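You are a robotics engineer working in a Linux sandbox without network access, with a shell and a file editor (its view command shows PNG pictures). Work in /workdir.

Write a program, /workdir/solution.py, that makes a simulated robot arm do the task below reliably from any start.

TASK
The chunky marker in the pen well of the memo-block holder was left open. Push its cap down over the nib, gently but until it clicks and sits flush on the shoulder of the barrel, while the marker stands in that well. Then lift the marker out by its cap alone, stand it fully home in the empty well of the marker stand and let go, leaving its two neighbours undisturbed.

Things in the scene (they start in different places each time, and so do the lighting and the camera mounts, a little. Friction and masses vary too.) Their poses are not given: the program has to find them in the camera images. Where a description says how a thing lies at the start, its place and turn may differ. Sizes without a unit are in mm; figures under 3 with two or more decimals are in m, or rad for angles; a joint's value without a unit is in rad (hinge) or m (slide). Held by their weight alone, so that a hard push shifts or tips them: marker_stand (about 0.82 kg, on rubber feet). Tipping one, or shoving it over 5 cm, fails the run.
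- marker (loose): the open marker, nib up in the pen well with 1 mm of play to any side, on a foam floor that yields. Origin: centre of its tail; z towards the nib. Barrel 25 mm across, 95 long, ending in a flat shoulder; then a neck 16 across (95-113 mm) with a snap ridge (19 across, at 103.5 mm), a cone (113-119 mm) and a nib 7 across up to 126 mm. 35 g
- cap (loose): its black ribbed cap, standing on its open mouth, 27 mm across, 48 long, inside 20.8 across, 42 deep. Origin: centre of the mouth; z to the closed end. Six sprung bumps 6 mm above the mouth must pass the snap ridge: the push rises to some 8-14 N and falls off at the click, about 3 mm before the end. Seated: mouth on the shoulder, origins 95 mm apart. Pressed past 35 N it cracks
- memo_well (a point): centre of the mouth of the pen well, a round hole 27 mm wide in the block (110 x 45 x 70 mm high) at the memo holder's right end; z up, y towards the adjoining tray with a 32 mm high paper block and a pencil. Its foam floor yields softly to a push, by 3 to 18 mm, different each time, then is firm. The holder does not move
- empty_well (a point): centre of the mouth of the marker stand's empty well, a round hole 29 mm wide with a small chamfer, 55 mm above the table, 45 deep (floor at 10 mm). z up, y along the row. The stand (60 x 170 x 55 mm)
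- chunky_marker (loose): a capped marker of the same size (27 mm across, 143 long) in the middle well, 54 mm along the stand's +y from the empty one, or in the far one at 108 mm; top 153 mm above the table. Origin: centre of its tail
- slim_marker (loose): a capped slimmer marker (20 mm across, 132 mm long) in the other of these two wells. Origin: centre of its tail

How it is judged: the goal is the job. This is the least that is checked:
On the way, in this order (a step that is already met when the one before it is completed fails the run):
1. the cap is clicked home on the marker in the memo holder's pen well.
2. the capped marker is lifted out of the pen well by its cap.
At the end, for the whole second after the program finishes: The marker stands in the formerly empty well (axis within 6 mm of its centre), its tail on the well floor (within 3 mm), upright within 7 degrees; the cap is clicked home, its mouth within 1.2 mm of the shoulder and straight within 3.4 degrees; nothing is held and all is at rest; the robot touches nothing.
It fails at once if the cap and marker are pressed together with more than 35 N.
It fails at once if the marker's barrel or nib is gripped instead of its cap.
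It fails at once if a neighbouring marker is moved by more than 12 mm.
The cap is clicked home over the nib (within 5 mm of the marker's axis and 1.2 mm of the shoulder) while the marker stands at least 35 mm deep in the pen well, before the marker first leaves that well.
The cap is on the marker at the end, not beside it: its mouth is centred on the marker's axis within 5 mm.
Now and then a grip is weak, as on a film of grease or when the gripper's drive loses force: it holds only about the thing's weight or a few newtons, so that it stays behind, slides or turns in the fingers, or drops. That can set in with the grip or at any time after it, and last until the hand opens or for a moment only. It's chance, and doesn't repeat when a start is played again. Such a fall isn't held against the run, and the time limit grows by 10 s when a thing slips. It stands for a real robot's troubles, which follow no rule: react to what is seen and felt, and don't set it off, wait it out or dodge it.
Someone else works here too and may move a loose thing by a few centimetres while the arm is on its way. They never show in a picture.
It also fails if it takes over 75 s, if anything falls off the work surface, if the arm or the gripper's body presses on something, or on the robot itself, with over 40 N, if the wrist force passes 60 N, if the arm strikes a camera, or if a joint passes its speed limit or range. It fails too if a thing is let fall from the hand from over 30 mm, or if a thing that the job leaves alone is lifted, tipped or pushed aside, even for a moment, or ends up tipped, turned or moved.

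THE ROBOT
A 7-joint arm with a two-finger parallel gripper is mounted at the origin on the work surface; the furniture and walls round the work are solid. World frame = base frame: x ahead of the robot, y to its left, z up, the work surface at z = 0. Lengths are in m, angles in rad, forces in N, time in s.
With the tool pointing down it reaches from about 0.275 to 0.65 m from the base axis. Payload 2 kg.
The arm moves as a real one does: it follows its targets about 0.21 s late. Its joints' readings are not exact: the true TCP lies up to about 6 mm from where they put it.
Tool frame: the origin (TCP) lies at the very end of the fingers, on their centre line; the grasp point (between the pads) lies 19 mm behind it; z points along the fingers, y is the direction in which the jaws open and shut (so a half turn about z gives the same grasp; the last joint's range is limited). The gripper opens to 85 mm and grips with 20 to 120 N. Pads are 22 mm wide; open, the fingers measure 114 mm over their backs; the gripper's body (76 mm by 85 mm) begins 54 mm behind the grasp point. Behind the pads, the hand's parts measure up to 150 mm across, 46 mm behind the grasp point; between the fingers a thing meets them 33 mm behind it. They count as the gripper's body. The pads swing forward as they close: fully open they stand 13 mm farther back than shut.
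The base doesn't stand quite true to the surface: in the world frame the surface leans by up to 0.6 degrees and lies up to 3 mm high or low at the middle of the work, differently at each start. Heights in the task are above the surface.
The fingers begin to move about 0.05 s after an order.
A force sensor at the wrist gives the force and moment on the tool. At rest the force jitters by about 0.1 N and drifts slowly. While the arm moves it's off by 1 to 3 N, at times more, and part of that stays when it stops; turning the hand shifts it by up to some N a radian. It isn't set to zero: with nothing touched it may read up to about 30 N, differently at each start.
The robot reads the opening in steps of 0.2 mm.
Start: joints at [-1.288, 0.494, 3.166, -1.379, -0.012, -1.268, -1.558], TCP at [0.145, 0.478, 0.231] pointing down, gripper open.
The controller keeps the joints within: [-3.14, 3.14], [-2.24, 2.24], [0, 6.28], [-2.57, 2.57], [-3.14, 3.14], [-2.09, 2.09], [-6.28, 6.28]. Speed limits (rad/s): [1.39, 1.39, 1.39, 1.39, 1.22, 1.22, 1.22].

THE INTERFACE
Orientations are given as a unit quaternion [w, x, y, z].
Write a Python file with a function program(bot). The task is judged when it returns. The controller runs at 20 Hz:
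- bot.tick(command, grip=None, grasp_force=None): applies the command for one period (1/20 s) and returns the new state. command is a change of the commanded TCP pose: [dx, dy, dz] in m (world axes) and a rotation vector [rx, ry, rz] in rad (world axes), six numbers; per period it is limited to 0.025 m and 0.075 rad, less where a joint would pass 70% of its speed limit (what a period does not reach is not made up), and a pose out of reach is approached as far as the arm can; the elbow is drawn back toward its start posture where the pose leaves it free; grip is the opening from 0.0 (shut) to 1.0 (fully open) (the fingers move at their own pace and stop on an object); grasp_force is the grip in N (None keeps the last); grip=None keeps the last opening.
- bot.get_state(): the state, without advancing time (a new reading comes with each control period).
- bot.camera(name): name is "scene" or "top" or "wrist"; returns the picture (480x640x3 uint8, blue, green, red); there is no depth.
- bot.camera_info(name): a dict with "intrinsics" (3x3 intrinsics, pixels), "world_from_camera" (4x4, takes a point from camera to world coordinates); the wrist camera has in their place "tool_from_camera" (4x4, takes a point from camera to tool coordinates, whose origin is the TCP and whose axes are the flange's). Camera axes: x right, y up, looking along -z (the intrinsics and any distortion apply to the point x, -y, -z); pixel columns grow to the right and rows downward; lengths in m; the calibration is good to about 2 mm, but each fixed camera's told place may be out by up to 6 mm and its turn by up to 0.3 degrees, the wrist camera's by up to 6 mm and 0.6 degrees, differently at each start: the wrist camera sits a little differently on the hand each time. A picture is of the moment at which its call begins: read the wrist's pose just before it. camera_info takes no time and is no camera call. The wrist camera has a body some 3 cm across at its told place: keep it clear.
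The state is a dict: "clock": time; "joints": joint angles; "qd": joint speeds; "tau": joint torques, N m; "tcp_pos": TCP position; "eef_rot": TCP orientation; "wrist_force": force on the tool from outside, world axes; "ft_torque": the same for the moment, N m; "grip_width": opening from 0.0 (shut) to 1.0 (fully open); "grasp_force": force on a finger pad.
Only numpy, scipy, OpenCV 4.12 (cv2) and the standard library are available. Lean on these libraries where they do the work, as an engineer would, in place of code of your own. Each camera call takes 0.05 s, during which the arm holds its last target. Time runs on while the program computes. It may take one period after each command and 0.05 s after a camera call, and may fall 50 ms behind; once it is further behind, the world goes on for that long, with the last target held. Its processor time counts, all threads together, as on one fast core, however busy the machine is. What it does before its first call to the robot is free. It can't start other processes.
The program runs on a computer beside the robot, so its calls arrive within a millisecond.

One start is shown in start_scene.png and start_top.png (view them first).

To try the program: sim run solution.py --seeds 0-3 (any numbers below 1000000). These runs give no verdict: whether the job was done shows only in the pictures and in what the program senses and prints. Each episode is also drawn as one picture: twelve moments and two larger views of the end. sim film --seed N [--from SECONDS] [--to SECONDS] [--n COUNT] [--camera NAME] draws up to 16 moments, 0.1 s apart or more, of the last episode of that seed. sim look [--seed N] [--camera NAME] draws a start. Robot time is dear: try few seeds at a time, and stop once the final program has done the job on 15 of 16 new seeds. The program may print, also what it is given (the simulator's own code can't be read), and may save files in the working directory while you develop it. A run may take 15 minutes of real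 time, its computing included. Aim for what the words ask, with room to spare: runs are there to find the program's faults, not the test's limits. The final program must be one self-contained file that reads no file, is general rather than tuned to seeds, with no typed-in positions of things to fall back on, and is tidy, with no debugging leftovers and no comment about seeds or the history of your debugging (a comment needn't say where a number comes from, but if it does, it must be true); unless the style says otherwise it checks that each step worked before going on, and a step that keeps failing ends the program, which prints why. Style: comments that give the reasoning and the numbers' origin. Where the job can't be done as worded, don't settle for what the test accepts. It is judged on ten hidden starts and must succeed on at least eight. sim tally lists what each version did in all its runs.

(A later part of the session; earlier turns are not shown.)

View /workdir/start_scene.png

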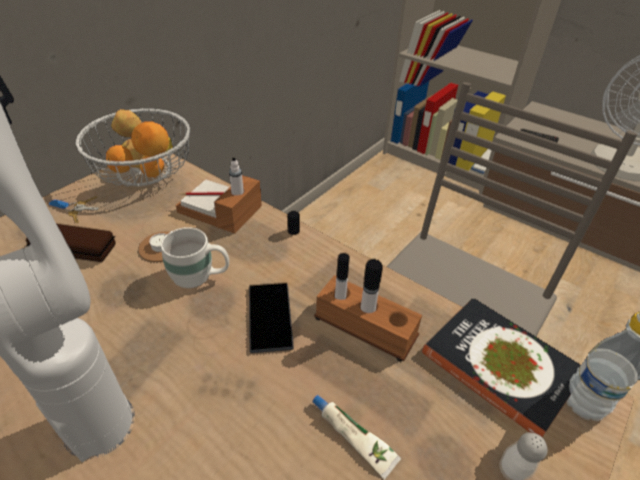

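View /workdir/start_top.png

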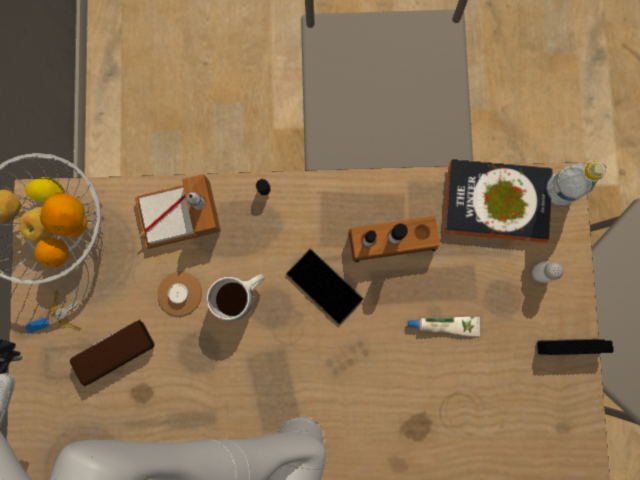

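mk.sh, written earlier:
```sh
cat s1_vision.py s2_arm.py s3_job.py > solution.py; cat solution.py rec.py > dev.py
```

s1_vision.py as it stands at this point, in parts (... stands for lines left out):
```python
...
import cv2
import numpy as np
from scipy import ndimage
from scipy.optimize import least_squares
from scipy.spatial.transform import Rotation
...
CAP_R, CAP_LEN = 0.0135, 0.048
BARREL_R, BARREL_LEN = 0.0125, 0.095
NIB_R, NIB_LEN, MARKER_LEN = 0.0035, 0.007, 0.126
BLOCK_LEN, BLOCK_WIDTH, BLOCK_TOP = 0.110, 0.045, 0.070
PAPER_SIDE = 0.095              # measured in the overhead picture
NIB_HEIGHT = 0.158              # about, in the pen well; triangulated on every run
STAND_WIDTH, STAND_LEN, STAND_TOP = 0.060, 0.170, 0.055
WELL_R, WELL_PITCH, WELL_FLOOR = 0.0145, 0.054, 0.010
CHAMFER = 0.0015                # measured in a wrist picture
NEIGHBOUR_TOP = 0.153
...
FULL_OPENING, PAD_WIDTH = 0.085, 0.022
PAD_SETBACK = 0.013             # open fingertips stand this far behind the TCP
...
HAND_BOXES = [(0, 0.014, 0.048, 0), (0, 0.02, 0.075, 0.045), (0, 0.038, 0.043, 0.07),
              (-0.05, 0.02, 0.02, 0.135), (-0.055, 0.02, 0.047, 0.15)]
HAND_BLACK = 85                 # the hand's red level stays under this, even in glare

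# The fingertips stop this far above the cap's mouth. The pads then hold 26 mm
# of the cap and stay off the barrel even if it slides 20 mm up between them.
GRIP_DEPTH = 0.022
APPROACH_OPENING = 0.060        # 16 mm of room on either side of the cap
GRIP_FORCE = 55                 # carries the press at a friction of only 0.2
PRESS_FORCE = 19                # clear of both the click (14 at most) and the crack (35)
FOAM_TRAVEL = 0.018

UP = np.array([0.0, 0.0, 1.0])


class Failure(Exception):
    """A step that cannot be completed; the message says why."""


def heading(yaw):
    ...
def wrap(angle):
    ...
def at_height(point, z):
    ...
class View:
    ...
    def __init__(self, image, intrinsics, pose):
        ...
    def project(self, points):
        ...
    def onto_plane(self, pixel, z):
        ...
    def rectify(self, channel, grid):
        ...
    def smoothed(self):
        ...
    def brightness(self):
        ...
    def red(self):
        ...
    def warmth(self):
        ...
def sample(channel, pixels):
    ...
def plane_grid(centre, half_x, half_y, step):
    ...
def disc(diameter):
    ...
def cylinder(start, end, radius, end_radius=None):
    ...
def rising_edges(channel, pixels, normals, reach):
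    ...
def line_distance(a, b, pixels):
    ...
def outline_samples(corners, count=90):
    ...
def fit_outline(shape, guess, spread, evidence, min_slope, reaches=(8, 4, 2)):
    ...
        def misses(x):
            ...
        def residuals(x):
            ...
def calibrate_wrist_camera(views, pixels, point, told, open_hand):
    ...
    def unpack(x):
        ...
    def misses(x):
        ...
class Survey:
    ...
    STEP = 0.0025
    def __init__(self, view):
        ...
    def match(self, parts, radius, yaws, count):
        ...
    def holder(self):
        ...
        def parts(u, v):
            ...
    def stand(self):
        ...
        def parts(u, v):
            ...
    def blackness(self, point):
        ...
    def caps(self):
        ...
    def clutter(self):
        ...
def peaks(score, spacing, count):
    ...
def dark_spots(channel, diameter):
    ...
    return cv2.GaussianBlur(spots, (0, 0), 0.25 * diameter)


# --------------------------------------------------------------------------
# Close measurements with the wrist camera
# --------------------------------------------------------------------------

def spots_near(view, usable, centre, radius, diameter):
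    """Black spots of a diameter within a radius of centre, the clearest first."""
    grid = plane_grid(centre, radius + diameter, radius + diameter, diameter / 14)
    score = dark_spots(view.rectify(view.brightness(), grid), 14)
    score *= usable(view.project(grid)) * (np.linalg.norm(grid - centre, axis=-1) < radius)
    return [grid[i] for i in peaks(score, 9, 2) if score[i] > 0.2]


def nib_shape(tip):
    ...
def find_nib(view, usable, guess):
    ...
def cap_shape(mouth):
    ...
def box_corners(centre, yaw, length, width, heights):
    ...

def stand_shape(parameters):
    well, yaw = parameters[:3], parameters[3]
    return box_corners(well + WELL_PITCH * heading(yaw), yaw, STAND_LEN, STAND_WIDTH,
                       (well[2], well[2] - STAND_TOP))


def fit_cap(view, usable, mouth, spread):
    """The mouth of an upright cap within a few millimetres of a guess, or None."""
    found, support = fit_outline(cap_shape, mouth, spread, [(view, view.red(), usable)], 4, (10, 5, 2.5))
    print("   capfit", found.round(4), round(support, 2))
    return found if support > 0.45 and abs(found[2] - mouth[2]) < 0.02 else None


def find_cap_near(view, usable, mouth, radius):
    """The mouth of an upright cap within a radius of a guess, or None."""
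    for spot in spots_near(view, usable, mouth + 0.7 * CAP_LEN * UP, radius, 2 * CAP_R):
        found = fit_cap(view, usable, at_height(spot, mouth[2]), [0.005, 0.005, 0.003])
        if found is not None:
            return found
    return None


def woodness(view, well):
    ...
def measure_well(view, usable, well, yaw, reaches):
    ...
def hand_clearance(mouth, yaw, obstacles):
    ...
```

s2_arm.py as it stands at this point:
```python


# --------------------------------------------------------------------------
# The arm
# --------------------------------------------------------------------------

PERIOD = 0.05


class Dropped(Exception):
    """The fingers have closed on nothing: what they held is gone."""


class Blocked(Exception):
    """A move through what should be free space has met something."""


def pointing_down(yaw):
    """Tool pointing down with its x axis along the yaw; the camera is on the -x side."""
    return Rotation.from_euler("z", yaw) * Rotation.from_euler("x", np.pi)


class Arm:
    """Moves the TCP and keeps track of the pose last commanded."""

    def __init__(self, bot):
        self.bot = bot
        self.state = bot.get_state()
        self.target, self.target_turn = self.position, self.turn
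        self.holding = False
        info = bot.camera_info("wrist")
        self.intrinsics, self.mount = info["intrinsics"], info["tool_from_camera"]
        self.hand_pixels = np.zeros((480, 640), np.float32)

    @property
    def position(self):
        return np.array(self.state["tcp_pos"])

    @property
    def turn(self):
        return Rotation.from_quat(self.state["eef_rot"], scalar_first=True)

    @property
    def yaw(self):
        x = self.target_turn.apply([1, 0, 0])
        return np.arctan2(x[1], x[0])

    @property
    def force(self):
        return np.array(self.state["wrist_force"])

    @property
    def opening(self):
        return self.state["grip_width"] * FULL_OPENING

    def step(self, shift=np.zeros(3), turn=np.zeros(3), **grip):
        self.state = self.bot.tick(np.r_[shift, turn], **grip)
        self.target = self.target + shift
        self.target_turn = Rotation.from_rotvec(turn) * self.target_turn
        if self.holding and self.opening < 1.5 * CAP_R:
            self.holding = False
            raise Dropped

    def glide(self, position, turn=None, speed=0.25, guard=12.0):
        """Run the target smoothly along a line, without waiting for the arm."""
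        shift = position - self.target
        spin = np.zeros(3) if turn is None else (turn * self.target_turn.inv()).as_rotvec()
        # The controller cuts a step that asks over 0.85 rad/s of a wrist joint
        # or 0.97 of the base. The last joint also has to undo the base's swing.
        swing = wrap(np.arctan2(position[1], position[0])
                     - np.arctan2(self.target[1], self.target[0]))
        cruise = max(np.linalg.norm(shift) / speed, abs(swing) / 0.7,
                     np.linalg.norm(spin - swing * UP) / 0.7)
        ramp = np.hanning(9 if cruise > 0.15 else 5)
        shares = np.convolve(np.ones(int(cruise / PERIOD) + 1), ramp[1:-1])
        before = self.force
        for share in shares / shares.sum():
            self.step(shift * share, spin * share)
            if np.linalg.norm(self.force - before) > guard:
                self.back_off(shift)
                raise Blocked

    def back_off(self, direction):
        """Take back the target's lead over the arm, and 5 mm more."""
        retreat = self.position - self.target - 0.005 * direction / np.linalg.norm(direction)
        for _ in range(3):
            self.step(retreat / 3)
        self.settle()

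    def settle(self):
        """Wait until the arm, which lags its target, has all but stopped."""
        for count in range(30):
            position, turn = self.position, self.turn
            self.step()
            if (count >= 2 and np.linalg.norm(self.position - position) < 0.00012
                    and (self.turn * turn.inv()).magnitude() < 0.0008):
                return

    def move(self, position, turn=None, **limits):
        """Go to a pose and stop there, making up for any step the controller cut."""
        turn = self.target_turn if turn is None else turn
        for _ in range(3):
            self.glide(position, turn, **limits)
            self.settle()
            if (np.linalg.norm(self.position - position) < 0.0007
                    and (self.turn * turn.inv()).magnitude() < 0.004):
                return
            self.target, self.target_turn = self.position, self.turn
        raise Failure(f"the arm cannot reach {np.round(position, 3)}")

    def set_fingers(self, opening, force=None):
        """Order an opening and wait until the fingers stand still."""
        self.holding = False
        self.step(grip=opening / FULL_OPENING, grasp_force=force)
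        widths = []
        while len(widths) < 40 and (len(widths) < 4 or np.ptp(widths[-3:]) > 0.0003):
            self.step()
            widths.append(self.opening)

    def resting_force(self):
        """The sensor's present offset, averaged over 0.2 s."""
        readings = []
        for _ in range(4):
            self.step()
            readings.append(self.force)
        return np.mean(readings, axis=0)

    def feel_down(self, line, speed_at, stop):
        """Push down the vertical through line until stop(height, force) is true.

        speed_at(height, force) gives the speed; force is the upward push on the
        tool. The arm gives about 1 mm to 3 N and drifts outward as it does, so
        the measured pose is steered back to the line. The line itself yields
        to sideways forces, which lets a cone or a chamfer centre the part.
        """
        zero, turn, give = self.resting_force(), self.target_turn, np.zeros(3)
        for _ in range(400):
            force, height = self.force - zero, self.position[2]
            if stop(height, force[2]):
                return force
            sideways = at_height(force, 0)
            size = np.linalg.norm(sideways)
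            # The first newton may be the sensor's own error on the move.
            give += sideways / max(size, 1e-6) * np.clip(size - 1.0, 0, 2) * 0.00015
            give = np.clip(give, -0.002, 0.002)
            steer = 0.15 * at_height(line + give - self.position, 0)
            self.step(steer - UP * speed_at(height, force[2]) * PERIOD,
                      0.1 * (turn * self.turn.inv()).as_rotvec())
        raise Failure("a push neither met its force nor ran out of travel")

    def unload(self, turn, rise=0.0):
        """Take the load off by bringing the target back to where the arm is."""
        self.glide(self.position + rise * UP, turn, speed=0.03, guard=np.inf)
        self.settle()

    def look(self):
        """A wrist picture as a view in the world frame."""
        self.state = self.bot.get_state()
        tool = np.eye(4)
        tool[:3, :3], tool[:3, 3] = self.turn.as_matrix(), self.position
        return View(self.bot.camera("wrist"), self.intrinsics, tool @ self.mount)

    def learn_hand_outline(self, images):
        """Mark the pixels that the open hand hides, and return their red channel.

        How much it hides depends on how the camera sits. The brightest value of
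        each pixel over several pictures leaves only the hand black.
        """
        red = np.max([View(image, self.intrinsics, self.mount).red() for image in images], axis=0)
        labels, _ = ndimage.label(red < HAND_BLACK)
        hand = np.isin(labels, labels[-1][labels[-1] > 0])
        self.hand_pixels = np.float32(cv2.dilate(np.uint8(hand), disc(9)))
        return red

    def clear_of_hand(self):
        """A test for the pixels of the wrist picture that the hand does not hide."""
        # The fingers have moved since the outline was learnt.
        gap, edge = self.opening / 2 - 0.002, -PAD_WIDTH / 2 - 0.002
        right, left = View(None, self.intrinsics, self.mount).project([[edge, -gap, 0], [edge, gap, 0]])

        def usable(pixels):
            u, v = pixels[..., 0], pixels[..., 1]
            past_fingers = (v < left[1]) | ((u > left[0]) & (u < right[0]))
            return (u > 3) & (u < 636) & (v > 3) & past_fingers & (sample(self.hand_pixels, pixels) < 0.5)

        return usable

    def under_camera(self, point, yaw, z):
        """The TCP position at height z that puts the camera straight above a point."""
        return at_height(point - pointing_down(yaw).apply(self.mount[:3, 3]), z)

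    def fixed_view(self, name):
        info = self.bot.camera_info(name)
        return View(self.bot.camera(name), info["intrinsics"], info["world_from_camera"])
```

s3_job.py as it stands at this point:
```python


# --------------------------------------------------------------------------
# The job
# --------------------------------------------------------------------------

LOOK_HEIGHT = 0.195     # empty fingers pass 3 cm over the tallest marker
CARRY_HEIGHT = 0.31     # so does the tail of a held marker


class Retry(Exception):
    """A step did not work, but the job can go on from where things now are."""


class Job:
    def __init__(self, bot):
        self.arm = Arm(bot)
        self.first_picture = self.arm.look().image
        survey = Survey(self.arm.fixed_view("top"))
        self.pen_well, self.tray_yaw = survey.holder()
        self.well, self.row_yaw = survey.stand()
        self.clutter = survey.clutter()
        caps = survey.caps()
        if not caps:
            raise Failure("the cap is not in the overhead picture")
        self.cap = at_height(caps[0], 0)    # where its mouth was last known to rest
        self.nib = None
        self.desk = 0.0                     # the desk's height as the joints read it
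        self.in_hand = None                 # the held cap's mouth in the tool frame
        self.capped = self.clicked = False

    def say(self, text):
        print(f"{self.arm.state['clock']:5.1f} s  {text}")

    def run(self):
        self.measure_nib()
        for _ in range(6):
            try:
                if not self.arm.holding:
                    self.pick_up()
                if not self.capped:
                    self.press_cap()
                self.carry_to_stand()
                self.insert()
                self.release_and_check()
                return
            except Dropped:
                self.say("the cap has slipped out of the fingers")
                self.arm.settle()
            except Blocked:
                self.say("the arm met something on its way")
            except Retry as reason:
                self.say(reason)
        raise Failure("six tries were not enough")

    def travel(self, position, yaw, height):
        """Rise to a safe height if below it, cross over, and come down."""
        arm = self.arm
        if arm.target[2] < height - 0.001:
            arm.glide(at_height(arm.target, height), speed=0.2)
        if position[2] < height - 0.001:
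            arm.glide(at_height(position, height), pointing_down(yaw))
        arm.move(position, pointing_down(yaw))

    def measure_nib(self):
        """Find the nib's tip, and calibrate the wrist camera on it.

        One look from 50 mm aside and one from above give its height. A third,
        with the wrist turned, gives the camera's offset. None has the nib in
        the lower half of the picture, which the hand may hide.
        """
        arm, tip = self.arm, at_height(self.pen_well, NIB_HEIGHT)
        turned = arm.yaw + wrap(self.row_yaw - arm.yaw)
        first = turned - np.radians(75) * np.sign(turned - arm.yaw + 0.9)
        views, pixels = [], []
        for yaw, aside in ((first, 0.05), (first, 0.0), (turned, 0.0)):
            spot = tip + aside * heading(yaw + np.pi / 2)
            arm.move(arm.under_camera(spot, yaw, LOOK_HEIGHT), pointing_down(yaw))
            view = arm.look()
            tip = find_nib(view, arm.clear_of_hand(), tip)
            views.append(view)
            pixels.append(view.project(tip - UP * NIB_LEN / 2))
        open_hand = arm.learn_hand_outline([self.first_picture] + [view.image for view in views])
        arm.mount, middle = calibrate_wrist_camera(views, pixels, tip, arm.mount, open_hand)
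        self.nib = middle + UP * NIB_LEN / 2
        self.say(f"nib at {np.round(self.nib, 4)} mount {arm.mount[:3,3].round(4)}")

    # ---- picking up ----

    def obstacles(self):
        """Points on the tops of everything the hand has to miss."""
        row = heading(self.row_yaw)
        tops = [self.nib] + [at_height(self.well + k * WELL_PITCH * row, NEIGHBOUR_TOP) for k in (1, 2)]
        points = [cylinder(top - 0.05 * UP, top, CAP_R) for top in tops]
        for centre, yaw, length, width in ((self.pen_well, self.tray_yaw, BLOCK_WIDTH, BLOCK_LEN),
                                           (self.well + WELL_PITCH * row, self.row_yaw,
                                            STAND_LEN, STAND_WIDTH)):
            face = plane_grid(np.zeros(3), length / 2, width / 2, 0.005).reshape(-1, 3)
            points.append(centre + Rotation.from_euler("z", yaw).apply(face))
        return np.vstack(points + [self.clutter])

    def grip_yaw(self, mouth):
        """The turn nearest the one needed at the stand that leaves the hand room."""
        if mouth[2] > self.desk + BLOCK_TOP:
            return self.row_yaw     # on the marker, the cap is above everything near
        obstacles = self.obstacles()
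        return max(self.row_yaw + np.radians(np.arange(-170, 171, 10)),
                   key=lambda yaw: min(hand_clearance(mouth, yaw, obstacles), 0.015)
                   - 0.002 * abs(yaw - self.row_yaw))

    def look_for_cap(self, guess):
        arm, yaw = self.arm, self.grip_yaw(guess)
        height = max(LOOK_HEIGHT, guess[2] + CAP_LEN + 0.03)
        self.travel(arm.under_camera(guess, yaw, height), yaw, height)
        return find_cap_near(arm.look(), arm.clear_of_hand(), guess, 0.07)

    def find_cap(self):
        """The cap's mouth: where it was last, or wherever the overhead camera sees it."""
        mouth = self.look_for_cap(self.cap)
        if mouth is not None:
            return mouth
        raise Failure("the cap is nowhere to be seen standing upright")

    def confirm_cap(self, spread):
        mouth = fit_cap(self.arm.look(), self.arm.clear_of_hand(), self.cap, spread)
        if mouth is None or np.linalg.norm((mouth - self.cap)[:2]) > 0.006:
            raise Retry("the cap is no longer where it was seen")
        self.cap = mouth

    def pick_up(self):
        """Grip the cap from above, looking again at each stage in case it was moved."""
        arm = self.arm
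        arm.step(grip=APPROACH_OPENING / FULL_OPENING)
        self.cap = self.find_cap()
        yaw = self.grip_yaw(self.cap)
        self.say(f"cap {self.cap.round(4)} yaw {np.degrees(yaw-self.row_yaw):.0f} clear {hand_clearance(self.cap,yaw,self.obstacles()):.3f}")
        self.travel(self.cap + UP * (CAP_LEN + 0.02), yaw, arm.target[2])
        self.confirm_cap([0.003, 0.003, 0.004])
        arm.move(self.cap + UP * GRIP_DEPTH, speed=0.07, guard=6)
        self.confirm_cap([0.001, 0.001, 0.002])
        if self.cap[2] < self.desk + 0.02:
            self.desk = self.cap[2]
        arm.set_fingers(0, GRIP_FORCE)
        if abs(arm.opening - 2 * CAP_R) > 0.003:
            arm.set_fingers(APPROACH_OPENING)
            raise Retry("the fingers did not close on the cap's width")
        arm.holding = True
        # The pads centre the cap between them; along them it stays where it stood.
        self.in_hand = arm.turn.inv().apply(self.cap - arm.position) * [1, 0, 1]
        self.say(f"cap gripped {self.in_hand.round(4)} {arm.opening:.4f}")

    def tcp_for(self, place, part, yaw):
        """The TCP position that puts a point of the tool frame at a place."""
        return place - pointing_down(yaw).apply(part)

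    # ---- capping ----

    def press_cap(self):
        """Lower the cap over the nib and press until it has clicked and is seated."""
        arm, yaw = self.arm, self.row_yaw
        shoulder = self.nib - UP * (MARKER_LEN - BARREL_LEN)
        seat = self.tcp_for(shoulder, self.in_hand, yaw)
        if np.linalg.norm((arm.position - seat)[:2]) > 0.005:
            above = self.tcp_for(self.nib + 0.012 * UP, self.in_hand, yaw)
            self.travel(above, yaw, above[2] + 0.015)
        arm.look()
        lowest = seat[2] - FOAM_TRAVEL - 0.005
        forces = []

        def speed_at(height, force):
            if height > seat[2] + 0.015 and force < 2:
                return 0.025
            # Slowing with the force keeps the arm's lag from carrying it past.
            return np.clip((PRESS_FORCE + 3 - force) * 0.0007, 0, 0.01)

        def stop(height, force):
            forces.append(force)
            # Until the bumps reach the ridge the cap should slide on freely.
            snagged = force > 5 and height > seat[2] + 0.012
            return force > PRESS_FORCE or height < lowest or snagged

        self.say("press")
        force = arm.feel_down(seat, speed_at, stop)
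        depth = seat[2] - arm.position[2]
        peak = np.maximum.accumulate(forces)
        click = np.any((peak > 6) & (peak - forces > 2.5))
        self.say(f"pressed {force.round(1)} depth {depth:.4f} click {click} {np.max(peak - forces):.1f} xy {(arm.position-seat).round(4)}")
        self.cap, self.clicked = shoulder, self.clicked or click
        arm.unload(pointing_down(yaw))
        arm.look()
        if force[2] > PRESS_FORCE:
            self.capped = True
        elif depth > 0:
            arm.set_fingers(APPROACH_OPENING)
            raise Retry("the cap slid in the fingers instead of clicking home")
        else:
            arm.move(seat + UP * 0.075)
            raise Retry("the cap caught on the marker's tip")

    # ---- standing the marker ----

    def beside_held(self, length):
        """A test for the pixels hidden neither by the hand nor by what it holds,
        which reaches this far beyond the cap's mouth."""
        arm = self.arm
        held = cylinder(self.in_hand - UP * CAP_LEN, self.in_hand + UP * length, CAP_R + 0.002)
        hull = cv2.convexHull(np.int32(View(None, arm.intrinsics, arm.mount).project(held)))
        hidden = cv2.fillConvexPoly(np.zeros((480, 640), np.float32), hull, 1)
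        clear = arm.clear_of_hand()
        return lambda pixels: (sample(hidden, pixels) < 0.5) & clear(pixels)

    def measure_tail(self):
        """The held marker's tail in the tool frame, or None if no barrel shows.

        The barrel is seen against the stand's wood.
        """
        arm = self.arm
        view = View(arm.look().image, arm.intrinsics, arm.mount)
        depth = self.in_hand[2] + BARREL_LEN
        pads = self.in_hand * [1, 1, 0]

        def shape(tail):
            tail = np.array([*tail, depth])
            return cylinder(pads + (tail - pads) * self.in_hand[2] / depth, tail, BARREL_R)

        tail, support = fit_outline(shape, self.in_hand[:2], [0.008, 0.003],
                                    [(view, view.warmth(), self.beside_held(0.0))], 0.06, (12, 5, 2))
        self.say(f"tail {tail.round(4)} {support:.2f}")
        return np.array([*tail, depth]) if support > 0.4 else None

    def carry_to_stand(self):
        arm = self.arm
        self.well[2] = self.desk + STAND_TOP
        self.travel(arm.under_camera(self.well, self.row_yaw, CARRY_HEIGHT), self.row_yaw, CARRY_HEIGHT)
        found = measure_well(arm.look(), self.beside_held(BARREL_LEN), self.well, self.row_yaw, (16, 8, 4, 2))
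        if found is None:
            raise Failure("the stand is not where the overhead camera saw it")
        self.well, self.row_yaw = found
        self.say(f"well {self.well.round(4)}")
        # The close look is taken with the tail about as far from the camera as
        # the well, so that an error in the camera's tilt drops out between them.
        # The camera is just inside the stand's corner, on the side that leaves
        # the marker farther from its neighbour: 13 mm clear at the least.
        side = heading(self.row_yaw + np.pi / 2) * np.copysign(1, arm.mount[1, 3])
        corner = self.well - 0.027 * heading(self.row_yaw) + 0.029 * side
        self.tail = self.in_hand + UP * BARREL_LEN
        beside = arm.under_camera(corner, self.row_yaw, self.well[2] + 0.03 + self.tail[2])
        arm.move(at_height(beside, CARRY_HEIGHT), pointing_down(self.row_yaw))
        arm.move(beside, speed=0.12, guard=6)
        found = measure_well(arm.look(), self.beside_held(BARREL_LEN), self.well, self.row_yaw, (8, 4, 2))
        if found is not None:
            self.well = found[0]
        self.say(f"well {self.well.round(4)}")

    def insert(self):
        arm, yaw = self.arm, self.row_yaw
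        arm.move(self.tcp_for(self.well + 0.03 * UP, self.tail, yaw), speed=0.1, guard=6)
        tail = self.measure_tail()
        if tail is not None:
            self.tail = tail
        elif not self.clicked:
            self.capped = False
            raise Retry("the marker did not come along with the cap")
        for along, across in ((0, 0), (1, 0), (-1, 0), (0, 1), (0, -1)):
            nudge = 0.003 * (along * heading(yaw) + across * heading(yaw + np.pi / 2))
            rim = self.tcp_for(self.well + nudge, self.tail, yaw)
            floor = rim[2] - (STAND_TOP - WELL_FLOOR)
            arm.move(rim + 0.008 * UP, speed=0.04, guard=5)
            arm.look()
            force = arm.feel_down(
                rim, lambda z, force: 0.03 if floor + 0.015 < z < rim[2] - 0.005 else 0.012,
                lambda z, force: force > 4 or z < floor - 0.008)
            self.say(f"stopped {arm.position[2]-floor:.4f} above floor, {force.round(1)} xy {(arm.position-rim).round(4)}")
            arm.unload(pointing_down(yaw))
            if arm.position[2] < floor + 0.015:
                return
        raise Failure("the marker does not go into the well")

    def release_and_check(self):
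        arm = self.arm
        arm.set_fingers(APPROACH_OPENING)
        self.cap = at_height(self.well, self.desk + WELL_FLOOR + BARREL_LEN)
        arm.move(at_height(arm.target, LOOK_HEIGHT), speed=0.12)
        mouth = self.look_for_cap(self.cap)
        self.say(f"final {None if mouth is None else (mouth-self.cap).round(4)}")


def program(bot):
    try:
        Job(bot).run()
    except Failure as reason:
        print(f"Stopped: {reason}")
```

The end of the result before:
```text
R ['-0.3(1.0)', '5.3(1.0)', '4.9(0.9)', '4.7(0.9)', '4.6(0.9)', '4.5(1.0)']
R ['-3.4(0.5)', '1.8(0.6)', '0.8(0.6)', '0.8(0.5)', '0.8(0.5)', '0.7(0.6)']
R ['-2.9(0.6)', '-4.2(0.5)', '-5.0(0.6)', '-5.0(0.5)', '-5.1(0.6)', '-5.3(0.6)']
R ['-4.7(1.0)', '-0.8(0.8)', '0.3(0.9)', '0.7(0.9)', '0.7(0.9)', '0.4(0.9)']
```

```bash
cd /workdir; python3 - <<'E'
s=open('s1_vision.py').read()
s=s.replace('''def fit_cap(view, usable, mouth, spread):''','''def fit_cap(view, usable, mouth, spread, min_support):''')
s=s.replace("support > 0.45 and abs","support > min_support and abs")
s=s.replace("[0.005, 0.005, 0.003])\n","[0.005, 0.005, 0.003], 0.6)\n")
s=s.replace('''def spots_near''','''def excluding(usable, view, *bodies):
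    """The pixel test usable, less the pixels that these convex bodies cover."""
    covered = np.zeros((480, 640), np.float32)
    for body in bodies:
        cv2.fillConvexPoly(covered, cv2.convexHull(np.int32(view.project(body).round())), 1)
    return lambda pixels: usable(pixels) & (sample(covered, pixels) < 0.5)


def spots_near''')
open('s1_vision.py','w').write(s)
s=open('s2_arm.py').read()
s=s.replace('''    def learn_hand''','''    def look_at_hand(self):
        """A wrist picture as a view in the tool frame."""
        return View(self.bot.camera("wrist"), self.intrinsics, self.mount)

    def learn_hand''')
s=s.replace('''    def unload(self, turn, rise=0.0):
        """Take the load off by bringing the target back to where the arm is."""
        self.glide(self.position + rise * UP, turn,''','''    def unload(self, turn):
        """Take the load off by bringing the target back to where the arm is."""
        self.glide(self.position, turn,''')
open('s2_arm.py','w').write(s)
E
cat > s3_job.py <<'E'


# --------------------------------------------------------------------------
# The job
# --------------------------------------------------------------------------

LOOK_HEIGHT = 0.195     # empty fingers pass 3 cm over the tallest marker
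CARRY_HEIGHT = 0.31     # so does the tail of a held marker


class Retry(Exception):
    """A step did not work, but the job can go on from where things now are."""


def tcp_for(place, part, yaw):
    """The TCP position that puts a point of the tool frame at a place."""
    return place - pointing_down(yaw).apply(part)


class Job:
    def __init__(self, bot):
        self.arm = Arm(bot)
        self.first_picture = self.arm.look().image
        survey = Survey(self.arm.fixed_view("top"))
        self.pen_well, self.tray_yaw = survey.holder()
        self.well, self.row_yaw = survey.stand()
        self.clutter = survey.clutter()
        caps = survey.caps()
        if not caps:
            raise Failure("the cap is not in the overhead picture")
        self.cap = at_height(caps[0], 0)    # where its mouth was last known to rest
        self.nib = None
        self.desk = 0.0                     # the desk's height as the joints read it
        self.in_hand = None                 # the held cap's mouth in the tool frame
        self.capped = self.clicked = False

    def say(self, text):
        print(f"{self.arm.state['clock']:5.1f} s  {text}")

    def run(self):
        self.measure_nib()
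        for _ in range(6):
            try:
                if not self.arm.holding:
                    self.pick_up()
                if not self.capped:
                    self.press_cap()
                self.carry_to_stand()
                self.insert()
                self.release_and_check()
                return
            except Dropped:
                self.say("the cap has slipped out of the fingers")
                self.arm.settle()
            except Blocked:
                self.say("the arm met something on its way")
            except Retry as reason:
                self.say(reason)
        raise Failure("six tries were not enough")

    def travel(self, position, yaw, height):
        """Rise to a safe height if below it, cross over, and come down."""
        arm = self.arm
        if arm.target[2] < height - 0.001:
            arm.glide(at_height(arm.target, height), speed=0.2)
        if position[2] < height - 0.001:
            arm.glide(at_height(position, height), pointing_down(yaw))
        arm.move(position, pointing_down(yaw))

    def measure_nib(self):
        """Find the nib's tip, and calibrate the wrist camera on it.

        One look from 50 mm aside and one from above give its height. A third,
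        with the wrist turned, gives the camera's offset. None has the nib in
        the lower half of the picture, which the hand may hide.
        """
        arm, tip = self.arm, at_height(self.pen_well, NIB_HEIGHT)
        # Of the two turns 75 degrees from the row's, start with the one that is
        # nearer once the base has swung the hand over to the holder.
        swung = arm.yaw + bearing(tip) - bearing(arm.position)
        first = self.row_yaw + np.copysign(np.radians(75), wrap(swung - self.row_yaw))
        views, pixels = [], []
        for yaw, aside in ((first, 0.05), (first, 0.0), (self.row_yaw, 0.0)):
            spot = tip + aside * heading(yaw + np.pi / 2)
            arm.move(arm.under_camera(spot, yaw, LOOK_HEIGHT), pointing_down(yaw))
            view = arm.look()
            tip = find_nib(view, arm.clear_of_hand(), tip)
            views.append(view)
            pixels.append(view.project(tip - UP * NIB_LEN / 2))
        open_hand = arm.learn_hand_outline([self.first_picture] + [view.image for view in views])
        arm.mount, middle = calibrate_wrist_camera(views, pixels, tip, arm.mount, open_hand)
        self.nib = middle + UP * NIB_LEN / 2
        self.say(f"nib at {np.round(self.nib, 4)}")

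    # ---- picking up ----

    def neighbours(self, radius):
        """The caps of the two markers in the stand, as cylinders."""
        tops = [at_height(self.well + k * WELL_PITCH * heading(self.row_yaw), self.desk + NEIGHBOUR_TOP)
                for k in (1, 2)]
        return [cylinder(top - (CAP_LEN + 0.02) * UP, top, radius) for top in tops]

    def obstacles(self):
        """Points on the tops of everything the hand has to miss."""
        points = [self.clutter, *self.neighbours(CAP_R),
                  cylinder(self.nib - UP * (MARKER_LEN - BARREL_LEN), self.nib, BARREL_R, NIB_R)]
        stand = self.well + WELL_PITCH * heading(self.row_yaw)
        for centre, yaw, length, width in ((self.pen_well, self.tray_yaw, BLOCK_WIDTH, BLOCK_LEN),
                                           (stand, self.row_yaw, STAND_LEN, STAND_WIDTH)):
            face = plane_grid(np.zeros(3), length / 2, width / 2, 0.005).reshape(-1, 3)
            points.append(centre + Rotation.from_euler("z", yaw).apply(face))
        return np.vstack(points)

    def grip_yaw(self, mouth):
        """The hand's turn for a grip: 15 mm of room first, little turning second."""
        if mouth[2] > self.desk + BLOCK_TOP:
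            return self.row_yaw     # on the marker, the cap is above everything near
        obstacles = self.obstacles()

        def merit(yaw):
            turning = abs(wrap(yaw - self.arm.yaw)) + abs(wrap(yaw - self.row_yaw))
            return min(hand_clearance(mouth, yaw, obstacles), 0.015) - 0.0015 * turning

        return max(self.row_yaw + np.radians(np.arange(-170, 171, 10)), key=merit)

    def look_for_cap(self, guess, radius):
        """Look straight down on a place; the mouth of an upright cap there, or None."""
        arm, yaw = self.arm, self.grip_yaw(guess)
        height = max(LOOK_HEIGHT, guess[2] + CAP_LEN + 0.03)
        self.travel(arm.under_camera(guess, yaw, height), yaw, height)
        view = arm.look()
        usable = excluding(arm.clear_of_hand(), view, *self.neighbours(CAP_R + 0.005))
        return find_cap_near(view, usable, guess, radius)

    def find_cap(self):
        """The cap's mouth: where it last stood, or under the place where it was lost."""
        lost_at = self.arm.position
        on_desk = self.cap[2] < self.desk + BLOCK_TOP
        # A cap on the desk may have been moved by some centimetres.
        places = [(self.cap, 0.07 if on_desk else 0.015)]
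        if self.capped:
            other = (self.seated_in_stand(), 0.015)
        else:
            other = (self.nib - UP * (MARKER_LEN - BARREL_LEN - RIDGE_STANDOFF), 0.015)
        if np.linalg.norm((other[0] - lost_at)[:2]) < 0.03:
            places.insert(0, other)
        if not self.capped:
            places.append((at_height(lost_at, self.desk), 0.10))
        for place, radius in places:
            mouth = self.look_for_cap(place, radius)
            if mouth is not None:
                return mouth
        raise Failure("the cap is not standing upright anywhere it could have come to rest")

    def confirm_cap(self, spread):
        """Refine the cap's place from close by; part of it may be behind the hand."""
        mouth = fit_cap(self.arm.look(), self.arm.clear_of_hand(), self.cap, spread, 0.4)
        if mouth is None or np.linalg.norm((mouth - self.cap)[:2]) > 0.006:
            raise Retry("the cap is no longer where it was seen")
        self.cap = mouth

    def pick_up(self):
        """Grip the cap from above, looking again at each stage in case it was moved."""
        arm = self.arm
        arm.step(grip=APPROACH_OPENING / FULL_OPENING)
        self.cap = self.find_cap()
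        yaw = self.grip_yaw(self.cap)
        print(f"   yaw {np.degrees(yaw-self.row_yaw):.0f} clear {hand_clearance(self.cap,yaw,self.obstacles()):.3f}")
        self.travel(self.cap + UP * (CAP_LEN + 0.02), yaw, arm.target[2])
        self.confirm_cap([0.003, 0.003, 0.005])
        arm.move(self.cap + UP * GRIP_DEPTH, speed=0.07, guard=6)
        self.confirm_cap([0.001, 0.001, 0.002])
        if self.cap[2] < self.desk + 0.02:
            self.desk = self.cap[2]
        arm.set_fingers(0, GRIP_FORCE)
        if abs(arm.opening - 2 * CAP_R) > 0.004:
            arm.set_fingers(APPROACH_OPENING)
            raise Retry("the fingers did not close on the cap's width")
        arm.holding = True
        # The pads centre the cap between them; along them it stays where it stood.
        self.in_hand = arm.turn.inv().apply(self.cap - arm.position) * [1, 0, 1]
        self.say(f"cap gripped at {np.round(self.cap, 4)}")

    # ---- capping ----

    def press_cap(self):
        """Lower the cap over the nib and press until it has clicked and is seated."""
        arm, yaw = self.arm, self.row_yaw
        shoulder = self.nib - UP * (MARKER_LEN - BARREL_LEN)
        seat = tcp_for(shoulder, self.in_hand, yaw)
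        if np.linalg.norm((self.cap - shoulder)[:2]) > 0.01 or arm.position[2] > seat[2] + 0.02:
            above = tcp_for(self.nib + 0.012 * UP, self.in_hand, yaw)
            self.travel(above, yaw, above[2] + 0.02)
        self.cap = shoulder + RIDGE_STANDOFF * UP
        # Past the foam's travel and the error of the heights, only slipping is left.
        lowest = seat[2] - FOAM_TRAVEL - 0.007
        free_until = seat[2] + RIDGE_STANDOFF + 0.01
        forces = []

        def speed_at(height, force):
            if height > free_until and force < 2:
                return 0.025
            # Slowing with the force keeps the arm's lag from carrying it past.
            return np.clip((PRESS_FORCE + 3 - force) * 0.0007, 0, 0.01)

        def stop(height, force):
            forces.append(force)
            return force > (5 if height > free_until else PRESS_FORCE) or height < lowest

        force = arm.feel_down(seat, speed_at, stop)[2]
        print(f"   depth {seat[2]-arm.position[2]:.4f}")
        arm.unload(pointing_down(yaw))
        # The click is a fall in force from a peak of 8 N or more, less the sensor's error.
        peak = np.maximum.accumulate(forces)
        self.clicked |= bool(np.any((peak > 6) & (peak - forces > 3)))
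        if force < PRESS_FORCE:
            # The cap is round the marker's neck and stays there while it is gripped anew.
            arm.set_fingers(APPROACH_OPENING)
            raise Retry("the cap has slid in the fingers instead of seating")
        self.cap, self.capped = shoulder, True
        self.say(f"cap seated with {force:.0f} N, click {'felt' if self.clicked else 'not felt'}")

    # ---- standing the marker ----

    def seated_in_stand(self):
        """Where the cap's mouth is when the marker stands home in the stand."""
        return at_height(self.well, self.desk + WELL_FLOOR + BARREL_LEN)

    def beside_held(self, length):
        """A test for the pixels hidden neither by the hand nor by what it holds,
        which reaches this far beyond the cap's mouth."""
        arm = self.arm
        held = cylinder(self.in_hand - UP * CAP_LEN, self.in_hand + UP * length, CAP_R + 0.002)
        return excluding(arm.clear_of_hand(), View(None, arm.intrinsics, arm.mount), held)

    def allow_for_sliding(self):
        """Update how far the cap sticks out of the fingers, if that has plainly changed."""
        view = self.arm.look_at_hand()
        (slide,), support = fit_outline(
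            lambda s: cylinder(self.in_hand - 0.03 * UP, self.in_hand + s * UP, CAP_R),
            [0], [0.02], [(view, view.red(), self.arm.clear_of_hand())], 4, (12, 5, 2))
        print(f"   slide {slide:.4f} {support:.2f}")
        # A dark band on the barrel next to the cap makes this 6 mm uncertain.
        if support > 0.4 and abs(slide) > 0.009:
            self.in_hand = self.in_hand + slide * UP
            self.say(f"the marker has slid {slide * 1000:.0f} mm in the fingers")

    def measure_tail(self):
        """The held marker's tail in the tool frame, seen against the stand, or None."""
        view = self.arm.look_at_hand()
        depth = self.in_hand[2] + BARREL_LEN
        pads = self.in_hand * [1, 1, 0]

        def shape(tail):
            # If it has turned in the fingers, it has done so about the pads.
            tail = np.array([*tail, depth])
            return cylinder(pads + (tail - pads) * self.in_hand[2] / depth, tail, BARREL_R)

        tail, support = fit_outline(shape, self.in_hand[:2], [0.008, 0.003],
                                    [(view, view.warmth(), self.beside_held(0))], 0.06, (12, 5, 2))
        print(f"   tail {tail.round(4)} {support:.2f}")
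        return np.array([*tail, depth]) if support > 0.5 else None

    def find_stand(self):
        """Find the empty well from high above, even if it is 4 cm from where it was."""
        view, usable = self.arm.look(), self.beside_held(BARREL_LEN)
        offsets = plane_grid(np.zeros(3), 0.025, 0.025, 0.025).reshape(-1, 3)
        for offset in sorted(offsets, key=np.linalg.norm):
            found = measure_well(view, usable, self.well + offset, self.row_yaw, (16, 8, 4, 2))
            if found is not None:
                self.well, self.row_yaw = found
                return
        raise Failure("the stand is not where the overhead camera saw it")

    def carry_to_stand(self):
        """Lift the marker out, take it to the stand and measure the empty well."""
        arm = self.arm
        self.well[2] = self.desk + STAND_TOP
        self.travel(arm.under_camera(self.well, self.row_yaw, CARRY_HEIGHT), self.row_yaw, CARRY_HEIGHT)
        self.find_stand()
        print(f"   well {self.well.round(4)}")
        self.allow_for_sliding()
        # The close look has the well about as far from the camera as the tail
        # is, so that an error in the camera's tilt drops out between them. The
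        # camera is just inside the stand's corner, on the side that leaves the
        # marker farther from its neighbour: 13 mm clear at the least.
        yaw = self.row_yaw
        side = heading(yaw + np.pi / 2) * np.copysign(1, arm.mount[1, 3])
        corner = self.well - 0.027 * heading(yaw) + 0.029 * side
        beside = arm.under_camera(corner, yaw, self.well[2] + 0.03 + BARREL_LEN + self.in_hand[2])
        arm.move(at_height(beside, CARRY_HEIGHT), pointing_down(yaw))
        arm.move(beside, speed=0.12, guard=6)
        found = measure_well(arm.look(), self.beside_held(BARREL_LEN), self.well, yaw, (8, 4, 2))
        if found is not None:
            self.well = found[0]
        self.say(f"empty well at {np.round(self.well, 4)}")

    def insert(self):
        """Lower the marker until its tail bears on the floor of the well."""
        arm, yaw = self.arm, self.row_yaw
        expected = self.in_hand + UP * BARREL_LEN
        arm.move(tcp_for(self.well + 0.03 * UP, expected, yaw), speed=0.1, guard=6)
        tail = self.measure_tail()
        if tail is None and not self.clicked:
            self.capped = False
            raise Retry("the marker did not come along with the cap")
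        tail = expected if tail is None else tail
        depth = STAND_TOP - WELL_FLOOR
        # Play and chamfer catch 3.5 mm of error. If the tail still lands on the
        # rim, try that far off to each side.
        for along, across in ((0, 0), (1, 0), (-1, 0), (0, 1), (0, -1)):
            nudge = 0.0035 * (along * heading(yaw) + across * heading(yaw + np.pi / 2))
            rim = tcp_for(self.well + nudge, tail, yaw)
            floor = rim[2] - depth
            if arm.position[2] < rim[2] + 0.012:
                arm.move(at_height(arm.target, arm.position[2] + 0.006))
            arm.move(at_height(rim, min(arm.target[2], rim[2] + 0.012)), speed=0.04, guard=5)
            force = arm.feel_down(rim, lambda z, _: 0.03 if floor + 0.018 < z < rim[2] - 0.005 else 0.012,
                          lambda z, force: force > 4 or z < floor - 0.012)
            print(f"   stopped {arm.position[2]-floor:.4f} above floor, {force.round(1)} xy {(arm.position-rim).round(4)}")
            arm.unload(pointing_down(yaw))
            if arm.position[2] < floor + depth / 2:
                return
            self.say("the tail has landed on the rim")
        raise Failure("the marker does not go into the well")

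    def release_and_check(self):
        arm = self.arm
        arm.set_fingers(APPROACH_OPENING)
        self.cap = self.seated_in_stand()
        mouth = self.look_for_cap(self.cap, 0.015)
        print(f"   final {None if mouth is None else (mouth-self.cap).round(4)}")
        if mouth is None or mouth[2] > self.cap[2] + 0.015:
            raise Retry("the marker is not seen standing home in the well")
        self.say("done: the capped marker stands in the stand")


def program(bot):
    try:
        Job(bot).run()
    except Failure as reason:
        print(f"Stopped: {reason}")
    except Blocked:
        print("Stopped: the arm met something on its way to the holder")
E
python3 - <<'E'
s=open('/workdir/s1_vision.py').read()
s=s.replace("def wrap(","def bearing(vector):\n    return np.arctan2(vector[1], vector[0])\n\n\ndef wrap(")
s=s.replace("FOAM_TRAVEL = 0.018\n","FOAM_TRAVEL = 0.018\nRIDGE_STANDOFF = 0.004          # mouth above shoulder when the bumps meet the ridge\n")
open('/workdir/s1_vision.py','w').write(s)
s=open('/workdir/s2_arm.py').read()
s=s.replace('''        x = self.target_turn.apply([1, 0, 0])
        return np.arctan2(x[1], x[0])''','''        return bearing(self.target_turn.apply([1, 0, 0]))''')
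s=s.replace('''wrap(np.arctan2(position[1], position[0])
                     - np.arctan2(self.target[1], self.target[0]))''','wrap(bearing(position) - bearing(self.target))')
open('/workdir/s2_arm.py','w').write(s)
E
sh mk.sh; sim run dev.py --seeds 9-16
```

```text
seed 9: ran (40.56 s, 0.61 s of it while the program computed)
  peaks (forces smoothed over 0.04 s; joint_speed as a share of its limit): {'wrist_N': 19.17, 'joint_speed': 0.54}; upsets: ['cap was moved 22 mm at 9.2 s']
  printed:
       nib [0.4959 0.1954 0.158 ] 1.0
       nib [0.4961 0.1952 0.158 ] 1.0
       nib [0.4946 0.1915 0.158 ] 1.0
    calib [-0.  -0.  -0.1 -0.1 -0.1  0.1  0.   0.1] [ 0.6  2.5  3.6 -2.8 -0.1 -1.8  3.1  0.9 -8.7]
      6.8 s  nib at [0.4977 0.1924 0.1528]
       capfit [0.4474 0.0631 0.0053] 0.96
       yaw 0 clear 0.031
       capfit [0.4441 0.0563 0.0083] 0.1
     10.2 s  the cap is no longer where it was seen
       capfit [0.4288 0.0526 0.0056] 0.99
       yaw 0 clear 0.015
       capfit [ 4.288e-01  5.150e-02 -1.000e-04] 0.94
       capfit [ 0.4286  0.052  -0.0021] 0.71
     16.1 s  cap gripped at [ 0.4286  0.052  -0.0021]
       depth 0.0089
     24.6 s  cap seated with 19 N, click felt
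       well [ 0.4964 -0.1668  0.0529]
       slide 0.0010 0.47
     30.7 s  empty well at [ 0.4958 -0.1668  0.0529]
       tail [ 0.0007 -0.0004] 1.00
       stopped 0.0011 above floor, [-0.9  0.4  5.2] xy [ 0.0003 -0.0002 -0.0439]
       capfit [ 0.4968 -0.1667  0.1071] 1.0
       final [0.001  0.0001 0.0042]
     39.2 s  done: the capped marker stands in the stand
    saved d/r092510.pkl
seed 10: ran (44.58 s, 0.73 s of it while the program computed)
  peaks (forces smoothed over 0.04 s; joint_speed as a share of its limit): {'wrist_N': 18.76, 'joint_speed': 0.6}
  printed:
       nib [0.4851 0.1847 0.158 ] 1.0
       nib [0.4853 0.1843 0.158 ] 1.0
       nib [0.4851 0.1898 0.158 ] 1.0
    calib [-0.   0.   0.1 -0.   0.  -0.1 -0.  -0. ] [-2.7 -3.2 -0.7  1.7 -1.   0.1 -3.5 -2.9 -4.7]
      7.0 s  nib at [0.4816 0.187  0.1568]
       capfit [ 0.4537 -0.0083  0.0038] 1.0
       yaw 20 clear 0.018
       capfit [ 0.4532 -0.0085 -0.0028] 0.8
       capfit [ 0.453  -0.0087 -0.0018] 0.63
     13.1 s  cap gripped at [ 0.453  -0.0087 -0.0018]
     13.6 s  the cap has slipped out of the fingers
       capfit [ 0.4537 -0.0083  0.0036] 1.0
       yaw 20 clear 0.018
       capfit [ 0.4531 -0.0084 -0.0029] 0.81
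       capfit [ 0.4529 -0.0087 -0.0018] 0.63
     20.0 s  cap gripped at [ 0.4529 -0.0087 -0.0018]
       depth 0.0065
     28.6 s  cap seated with 19 N, click felt
       well [ 0.4468 -0.2107  0.0532]
       slide 0.0025 0.52
     34.5 s  empty well at [ 0.4465 -0.2131  0.0532]
       tail [0.0006 0.0002] 0.88
       stopped -0.0002 above floor, [-0.2  0.5  4.9] xy [ 0.0001  0.     -0.0452]
       capfit [ 0.447  -0.2137  0.1073] 1.0
       final [ 0.0005 -0.0006  0.0042]
     43.2 s  done: the capped marker stands in the stand
    saved d/r609244.pkl
seed 11: ran (37.38 s, 0.73 s of it while the program computed)
  peaks (forces smoothed over 0.04 s; joint_speed as a share of its limit): {'wrist_N': 19.14, 'joint_speed': 0.54}
  printed:
       nib [0.4304 0.1644 0.158 ] 1.0
       nib [0.4312 0.1631 0.158 ] 1.0
       nib [0.4253 0.1649 0.158 ] 1.0
    calib [-0.1 -0.2 -0.1 -0.2 -0.3  0.4  0.2  0.2] [ -4.    1.5  -0.5  -6.   -1.6  -3.1   1.5  -4.7 -11.4]
      6.8 s  nib at [0.4268 0.1602 0.1501]
       capfit [ 0.4523 -0.0046 -0.0022] 1.0
       yaw 0 clear 0.082
       capfit [ 0.4531 -0.0048 -0.0062] 0.84
       capfit [ 0.4533 -0.005  -0.0056] 0.72
     12.2 s  cap gripped at [ 0.4533 -0.005  -0.0056]
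       depth 0.0114
     20.6 s  cap seated with 19 N, click felt
       well [ 0.3615 -0.3697  0.0494]
       slide 0.0019 0.51
     27.3 s  empty well at [ 0.3613 -0.3705  0.0494]
       tail [0.0004 0.0002] 0.94
       stopped 0.0016 above floor, [-0.7  0.6  4.1] xy [ 0.0001 -0.0002 -0.0434]
       capfit [ 0.361  -0.3711  0.1037] 1.0
       final [-0.0004 -0.0007  0.0043]
     36.0 s  done: the capped marker stands in the stand
    saved d/r959287.pkl
seed 12: ran (37.47 s, 0.77 s of it while the program computed)
  peaks (forces smoothed over 0.04 s; joint_speed as a share of its limit): {'wrist_N': 18.96, 'joint_speed': 0.52}
  printed:
       nib [0.4711 0.245  0.158 ] 1.0
       nib [0.4712 0.2457 0.158 ] 1.0
       nib [0.4729 0.2442 0.158 ] 1.0
    calib [-0.   0.2 -0.  -0.2  0.   0.  -0.1  0.1] [ 1.8  0.1  5.9 -0.1  0.2 -1.5  0.   1.9 -6.6]
      6.9 s  nib at [0.4729 0.2461 0.1549]
       capfit [0.4448 0.1036 0.0039] 1.0
       yaw 0 clear 0.035
       capfit [ 0.4447  0.1029 -0.0006] 0.81
       capfit [ 4.446e-01  1.025e-01 -4.000e-04] 0.6
     12.2 s  cap gripped at [ 4.446e-01  1.025e-01 -4.000e-04]
       depth 0.0157
     21.4 s  cap seated with 19 N, click felt
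       well [ 0.4992 -0.2388  0.0546]
       slide -0.0002 0.45
     27.7 s  empty well at [ 0.4993 -0.2411  0.0546]
       tail [0.0004 0.0014] 0.93
       stopped 0.0029 above floor, [-0.8  0.7  5. ] xy [ 0.0002 -0.0002 -0.0421]
       capfit [ 0.4978 -0.2409  0.1094] 1.0
       final [-0.0016  0.0002  0.0049]
     36.1 s  done: the capped marker stands in the stand
    saved d/r939669.pkl
seed 13: ran (37.74 s, 0.54 s of it while the program computed)
  peaks (forces smoothed over 0.04 s; joint_speed as a share of its limit): {'wrist_N': 18.99, 'joint_speed': 0.53}; upsets: ['cap was moved 32 mm at 7.2 s']
  printed:
       nib [0.4785 0.2286 0.158 ] 1.0
       nib [0.4785 0.229  0.158 ] 1.0
       nib [0.476  0.2245 0.158 ] 1.0
    calib [-0.1 -0.1 -0.2 -0.2 -0.2  0.3  0.1  0.2] [ 0.3  3.   4.3 -4.6 -0.3 -3.   4.   0.8 -6.1]
      6.5 s  nib at [0.48   0.2253 0.1554]
       capfit [0.5025 0.0155 0.0042] 0.99
       yaw 0 clear 0.094
       capfit [ 5.026e-01  1.480e-02 -5.000e-04] 0.82
       capfit [ 0.5025  0.0151 -0.0012] 0.7
     12.1 s  cap gripped at [ 0.5025  0.0151 -0.0012]
       depth 0.0120
     21.1 s  cap seated with 19 N, click felt
       well [ 0.3683 -0.2349  0.0538]
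       slide 0.0018 0.53
     27.6 s  empty well at [ 0.3683 -0.2368  0.0538]
       tail [ 0.0007 -0.0003] 0.78
       stopped 0.0001 above floor, [-0.5  0.8  4.5] xy [ 0.      0.     -0.0449]
       capfit [ 0.3687 -0.2365  0.1076] 0.9
       final [0.0005 0.0003 0.0038]
     36.4 s  done: the capped marker stands in the stand
    saved d/r571289.pkl
seed 14: ran (37.68 s, 0.48 s of it while the program computed)
  peaks (forces smoothed over 0.04 s; joint_speed as a share of its limit): {'wrist_N': 18.95, 'joint_speed': 0.52}
  printed:
       nib [0.4994 0.1991 0.158 ] 1.0
       nib [0.4994 0.1988 0.158 ] 1.0
       nib [0.4964 0.2002 0.158 ] 1.0
    calib [ 0.   0.1  0.  -0.1 -0.   0.  -0.   0. ] [-1.9  1.7  2.2 -0.8 -1.  -0.4  0.6 -2.7 -6.8]
      6.9 s  nib at [0.4969 0.1975 0.1547]
       capfit [ 0.4742 -0.0564  0.0071] 1.0
       yaw 0 clear 0.082
       capfit [ 0.4739 -0.0571  0.0005] 0.81
       capfit [ 4.737e-01 -5.720e-02  2.000e-04] 0.63
     12.8 s  cap gripped at [ 4.737e-01 -5.720e-02  2.000e-04]
       depth 0.0049
     21.3 s  cap seated with 19 N, click felt
       well [ 0.3435 -0.2996  0.0552]
       slide -0.0006 0.41
     27.7 s  empty well at [ 0.3426 -0.3008  0.0552]
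       tail [0.0006 0.0009] 0.88
       stopped 0.0005 above floor, [-0.7  0.3  5.4] xy [ 0.0001 -0.     -0.0445]
       capfit [ 0.3419 -0.3004  0.1096] 0.99
       final [-0.0007  0.0005  0.0043]
     36.3 s  done: the capped marker stands in the stand
    saved d/r742310.pkl
seed 15: ran (36.53 s, 0.88 s of it while the program computed)
  peaks (forces smoothed over 0.04 s; joint_speed as a share of its limit): {'wrist_N': 18.98, 'joint_speed': 0.51}
  printed:
       nib [0.4661 0.2191 0.158 ] 1.0
       nib [0.466  0.2194 0.158 ] 1.0
       nib [0.4682 0.2252 0.158 ] 1.0
    calib [-0.   0.1  0.  -0.1  0.  -0.  -0.1  0.1] [ 0.3 -4.7  5.4  1.6 -0.4 -1.1 -4.8 -1.5 -7.7]
      7.0 s  nib at [0.4633 0.2236 0.1538]
       capfit [0.4881 0.1099 0.0059] 0.97
       yaw 0 clear 0.038
       capfit [ 0.4887  0.1086 -0.0032] 0.72
       capfit [ 0.4886  0.1085 -0.0036] 0.58
     12.2 s  cap gripped at [ 0.4886  0.1085 -0.0036]
       depth 0.0059
     20.2 s  cap seated with 19 N, click felt
       well [ 0.4531 -0.1437  0.0514]
       slide 0.0009 0.45
     26.4 s  empty well at [ 0.4536 -0.1464  0.0514]
       tail [0.0026 0.001 ] 0.89
       stopped -0.0019 above floor, [-0.7  0.   4.7] xy [ 0.0001 -0.     -0.0469]
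       capfit [ 0.4532 -0.1487  0.105 ] 1.0
       final [-0.0003 -0.0023  0.0036]
     35.2 s  done: the capped marker stands in the stand
    saved d/r504092.pkl
seed 16: ran (37.61 s, 0.61 s of it while the program computed)
  peaks (forces smoothed over 0.04 s; joint_speed as a share of its limit): {'wrist_N': 19.02, 'joint_speed': 0.51}; upsets: ['cap was moved 20 mm at 7.7 s']
  printed:
       nib [0.4671 0.1108 0.158 ] 1.0
       nib [0.4669 0.1113 0.158 ] 1.0
       nib [0.4635 0.1136 0.158 ] 1.0
    calib [-0.  -0.1 -0.1 -0.1 -0.2  0.2  0.   0.2] [-3.  -0.6  4.6 -2.  -1.6 -1.9  0.1 -3.2 -5.7]
      7.1 s  nib at [0.4637 0.1103 0.1558]
       capfit [ 0.5249 -0.0762  0.0053] 0.99
       yaw -10 clear 0.028
       capfit [ 0.5255 -0.0775  0.0033] 0.81
       capfit [ 0.5256 -0.0774  0.0018] 0.68
     13.3 s  cap gripped at [ 0.5256 -0.0774  0.0018]
       depth 0.0126
     21.9 s  cap seated with 19 N, click felt
       well [ 0.4146 -0.2046  0.0568]
       slide 0.0010 0.49
     27.6 s  empty well at [ 0.4148 -0.2052  0.0568]
       tail [ 0.0009 -0.0002] 1.00
       stopped 0.0006 above floor, [-0.8  0.1  5.4] xy [ 0.0001 -0.0001 -0.0444]
       capfit [ 0.4152 -0.2055  0.1107] 1.0
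       final [ 0.0004 -0.0003  0.0039]
     36.3 s  done: the capped marker stands in the stand
    saved d/r356789.pkl
seed 9 drawn, picture: /workdir/pics/film_25_9.png
seed 10 drawn, picture: /workdir/pics/film_25_10.png
seed 11 drawn, picture: /workdir/pics/film_25_11.png
seed 12 drawn, picture: /workdir/pics/film_25_12.png
seed 13 drawn, picture: /workdir/pics/film_25_13.png
seed 14 drawn, picture: /workdir/pics/film_25_14.png
seed 15 drawn, picture: /workdir/pics/film_25_15.png
seed 16 drawn, picture: /workdir/pics/film_25_16.png
8 run
```

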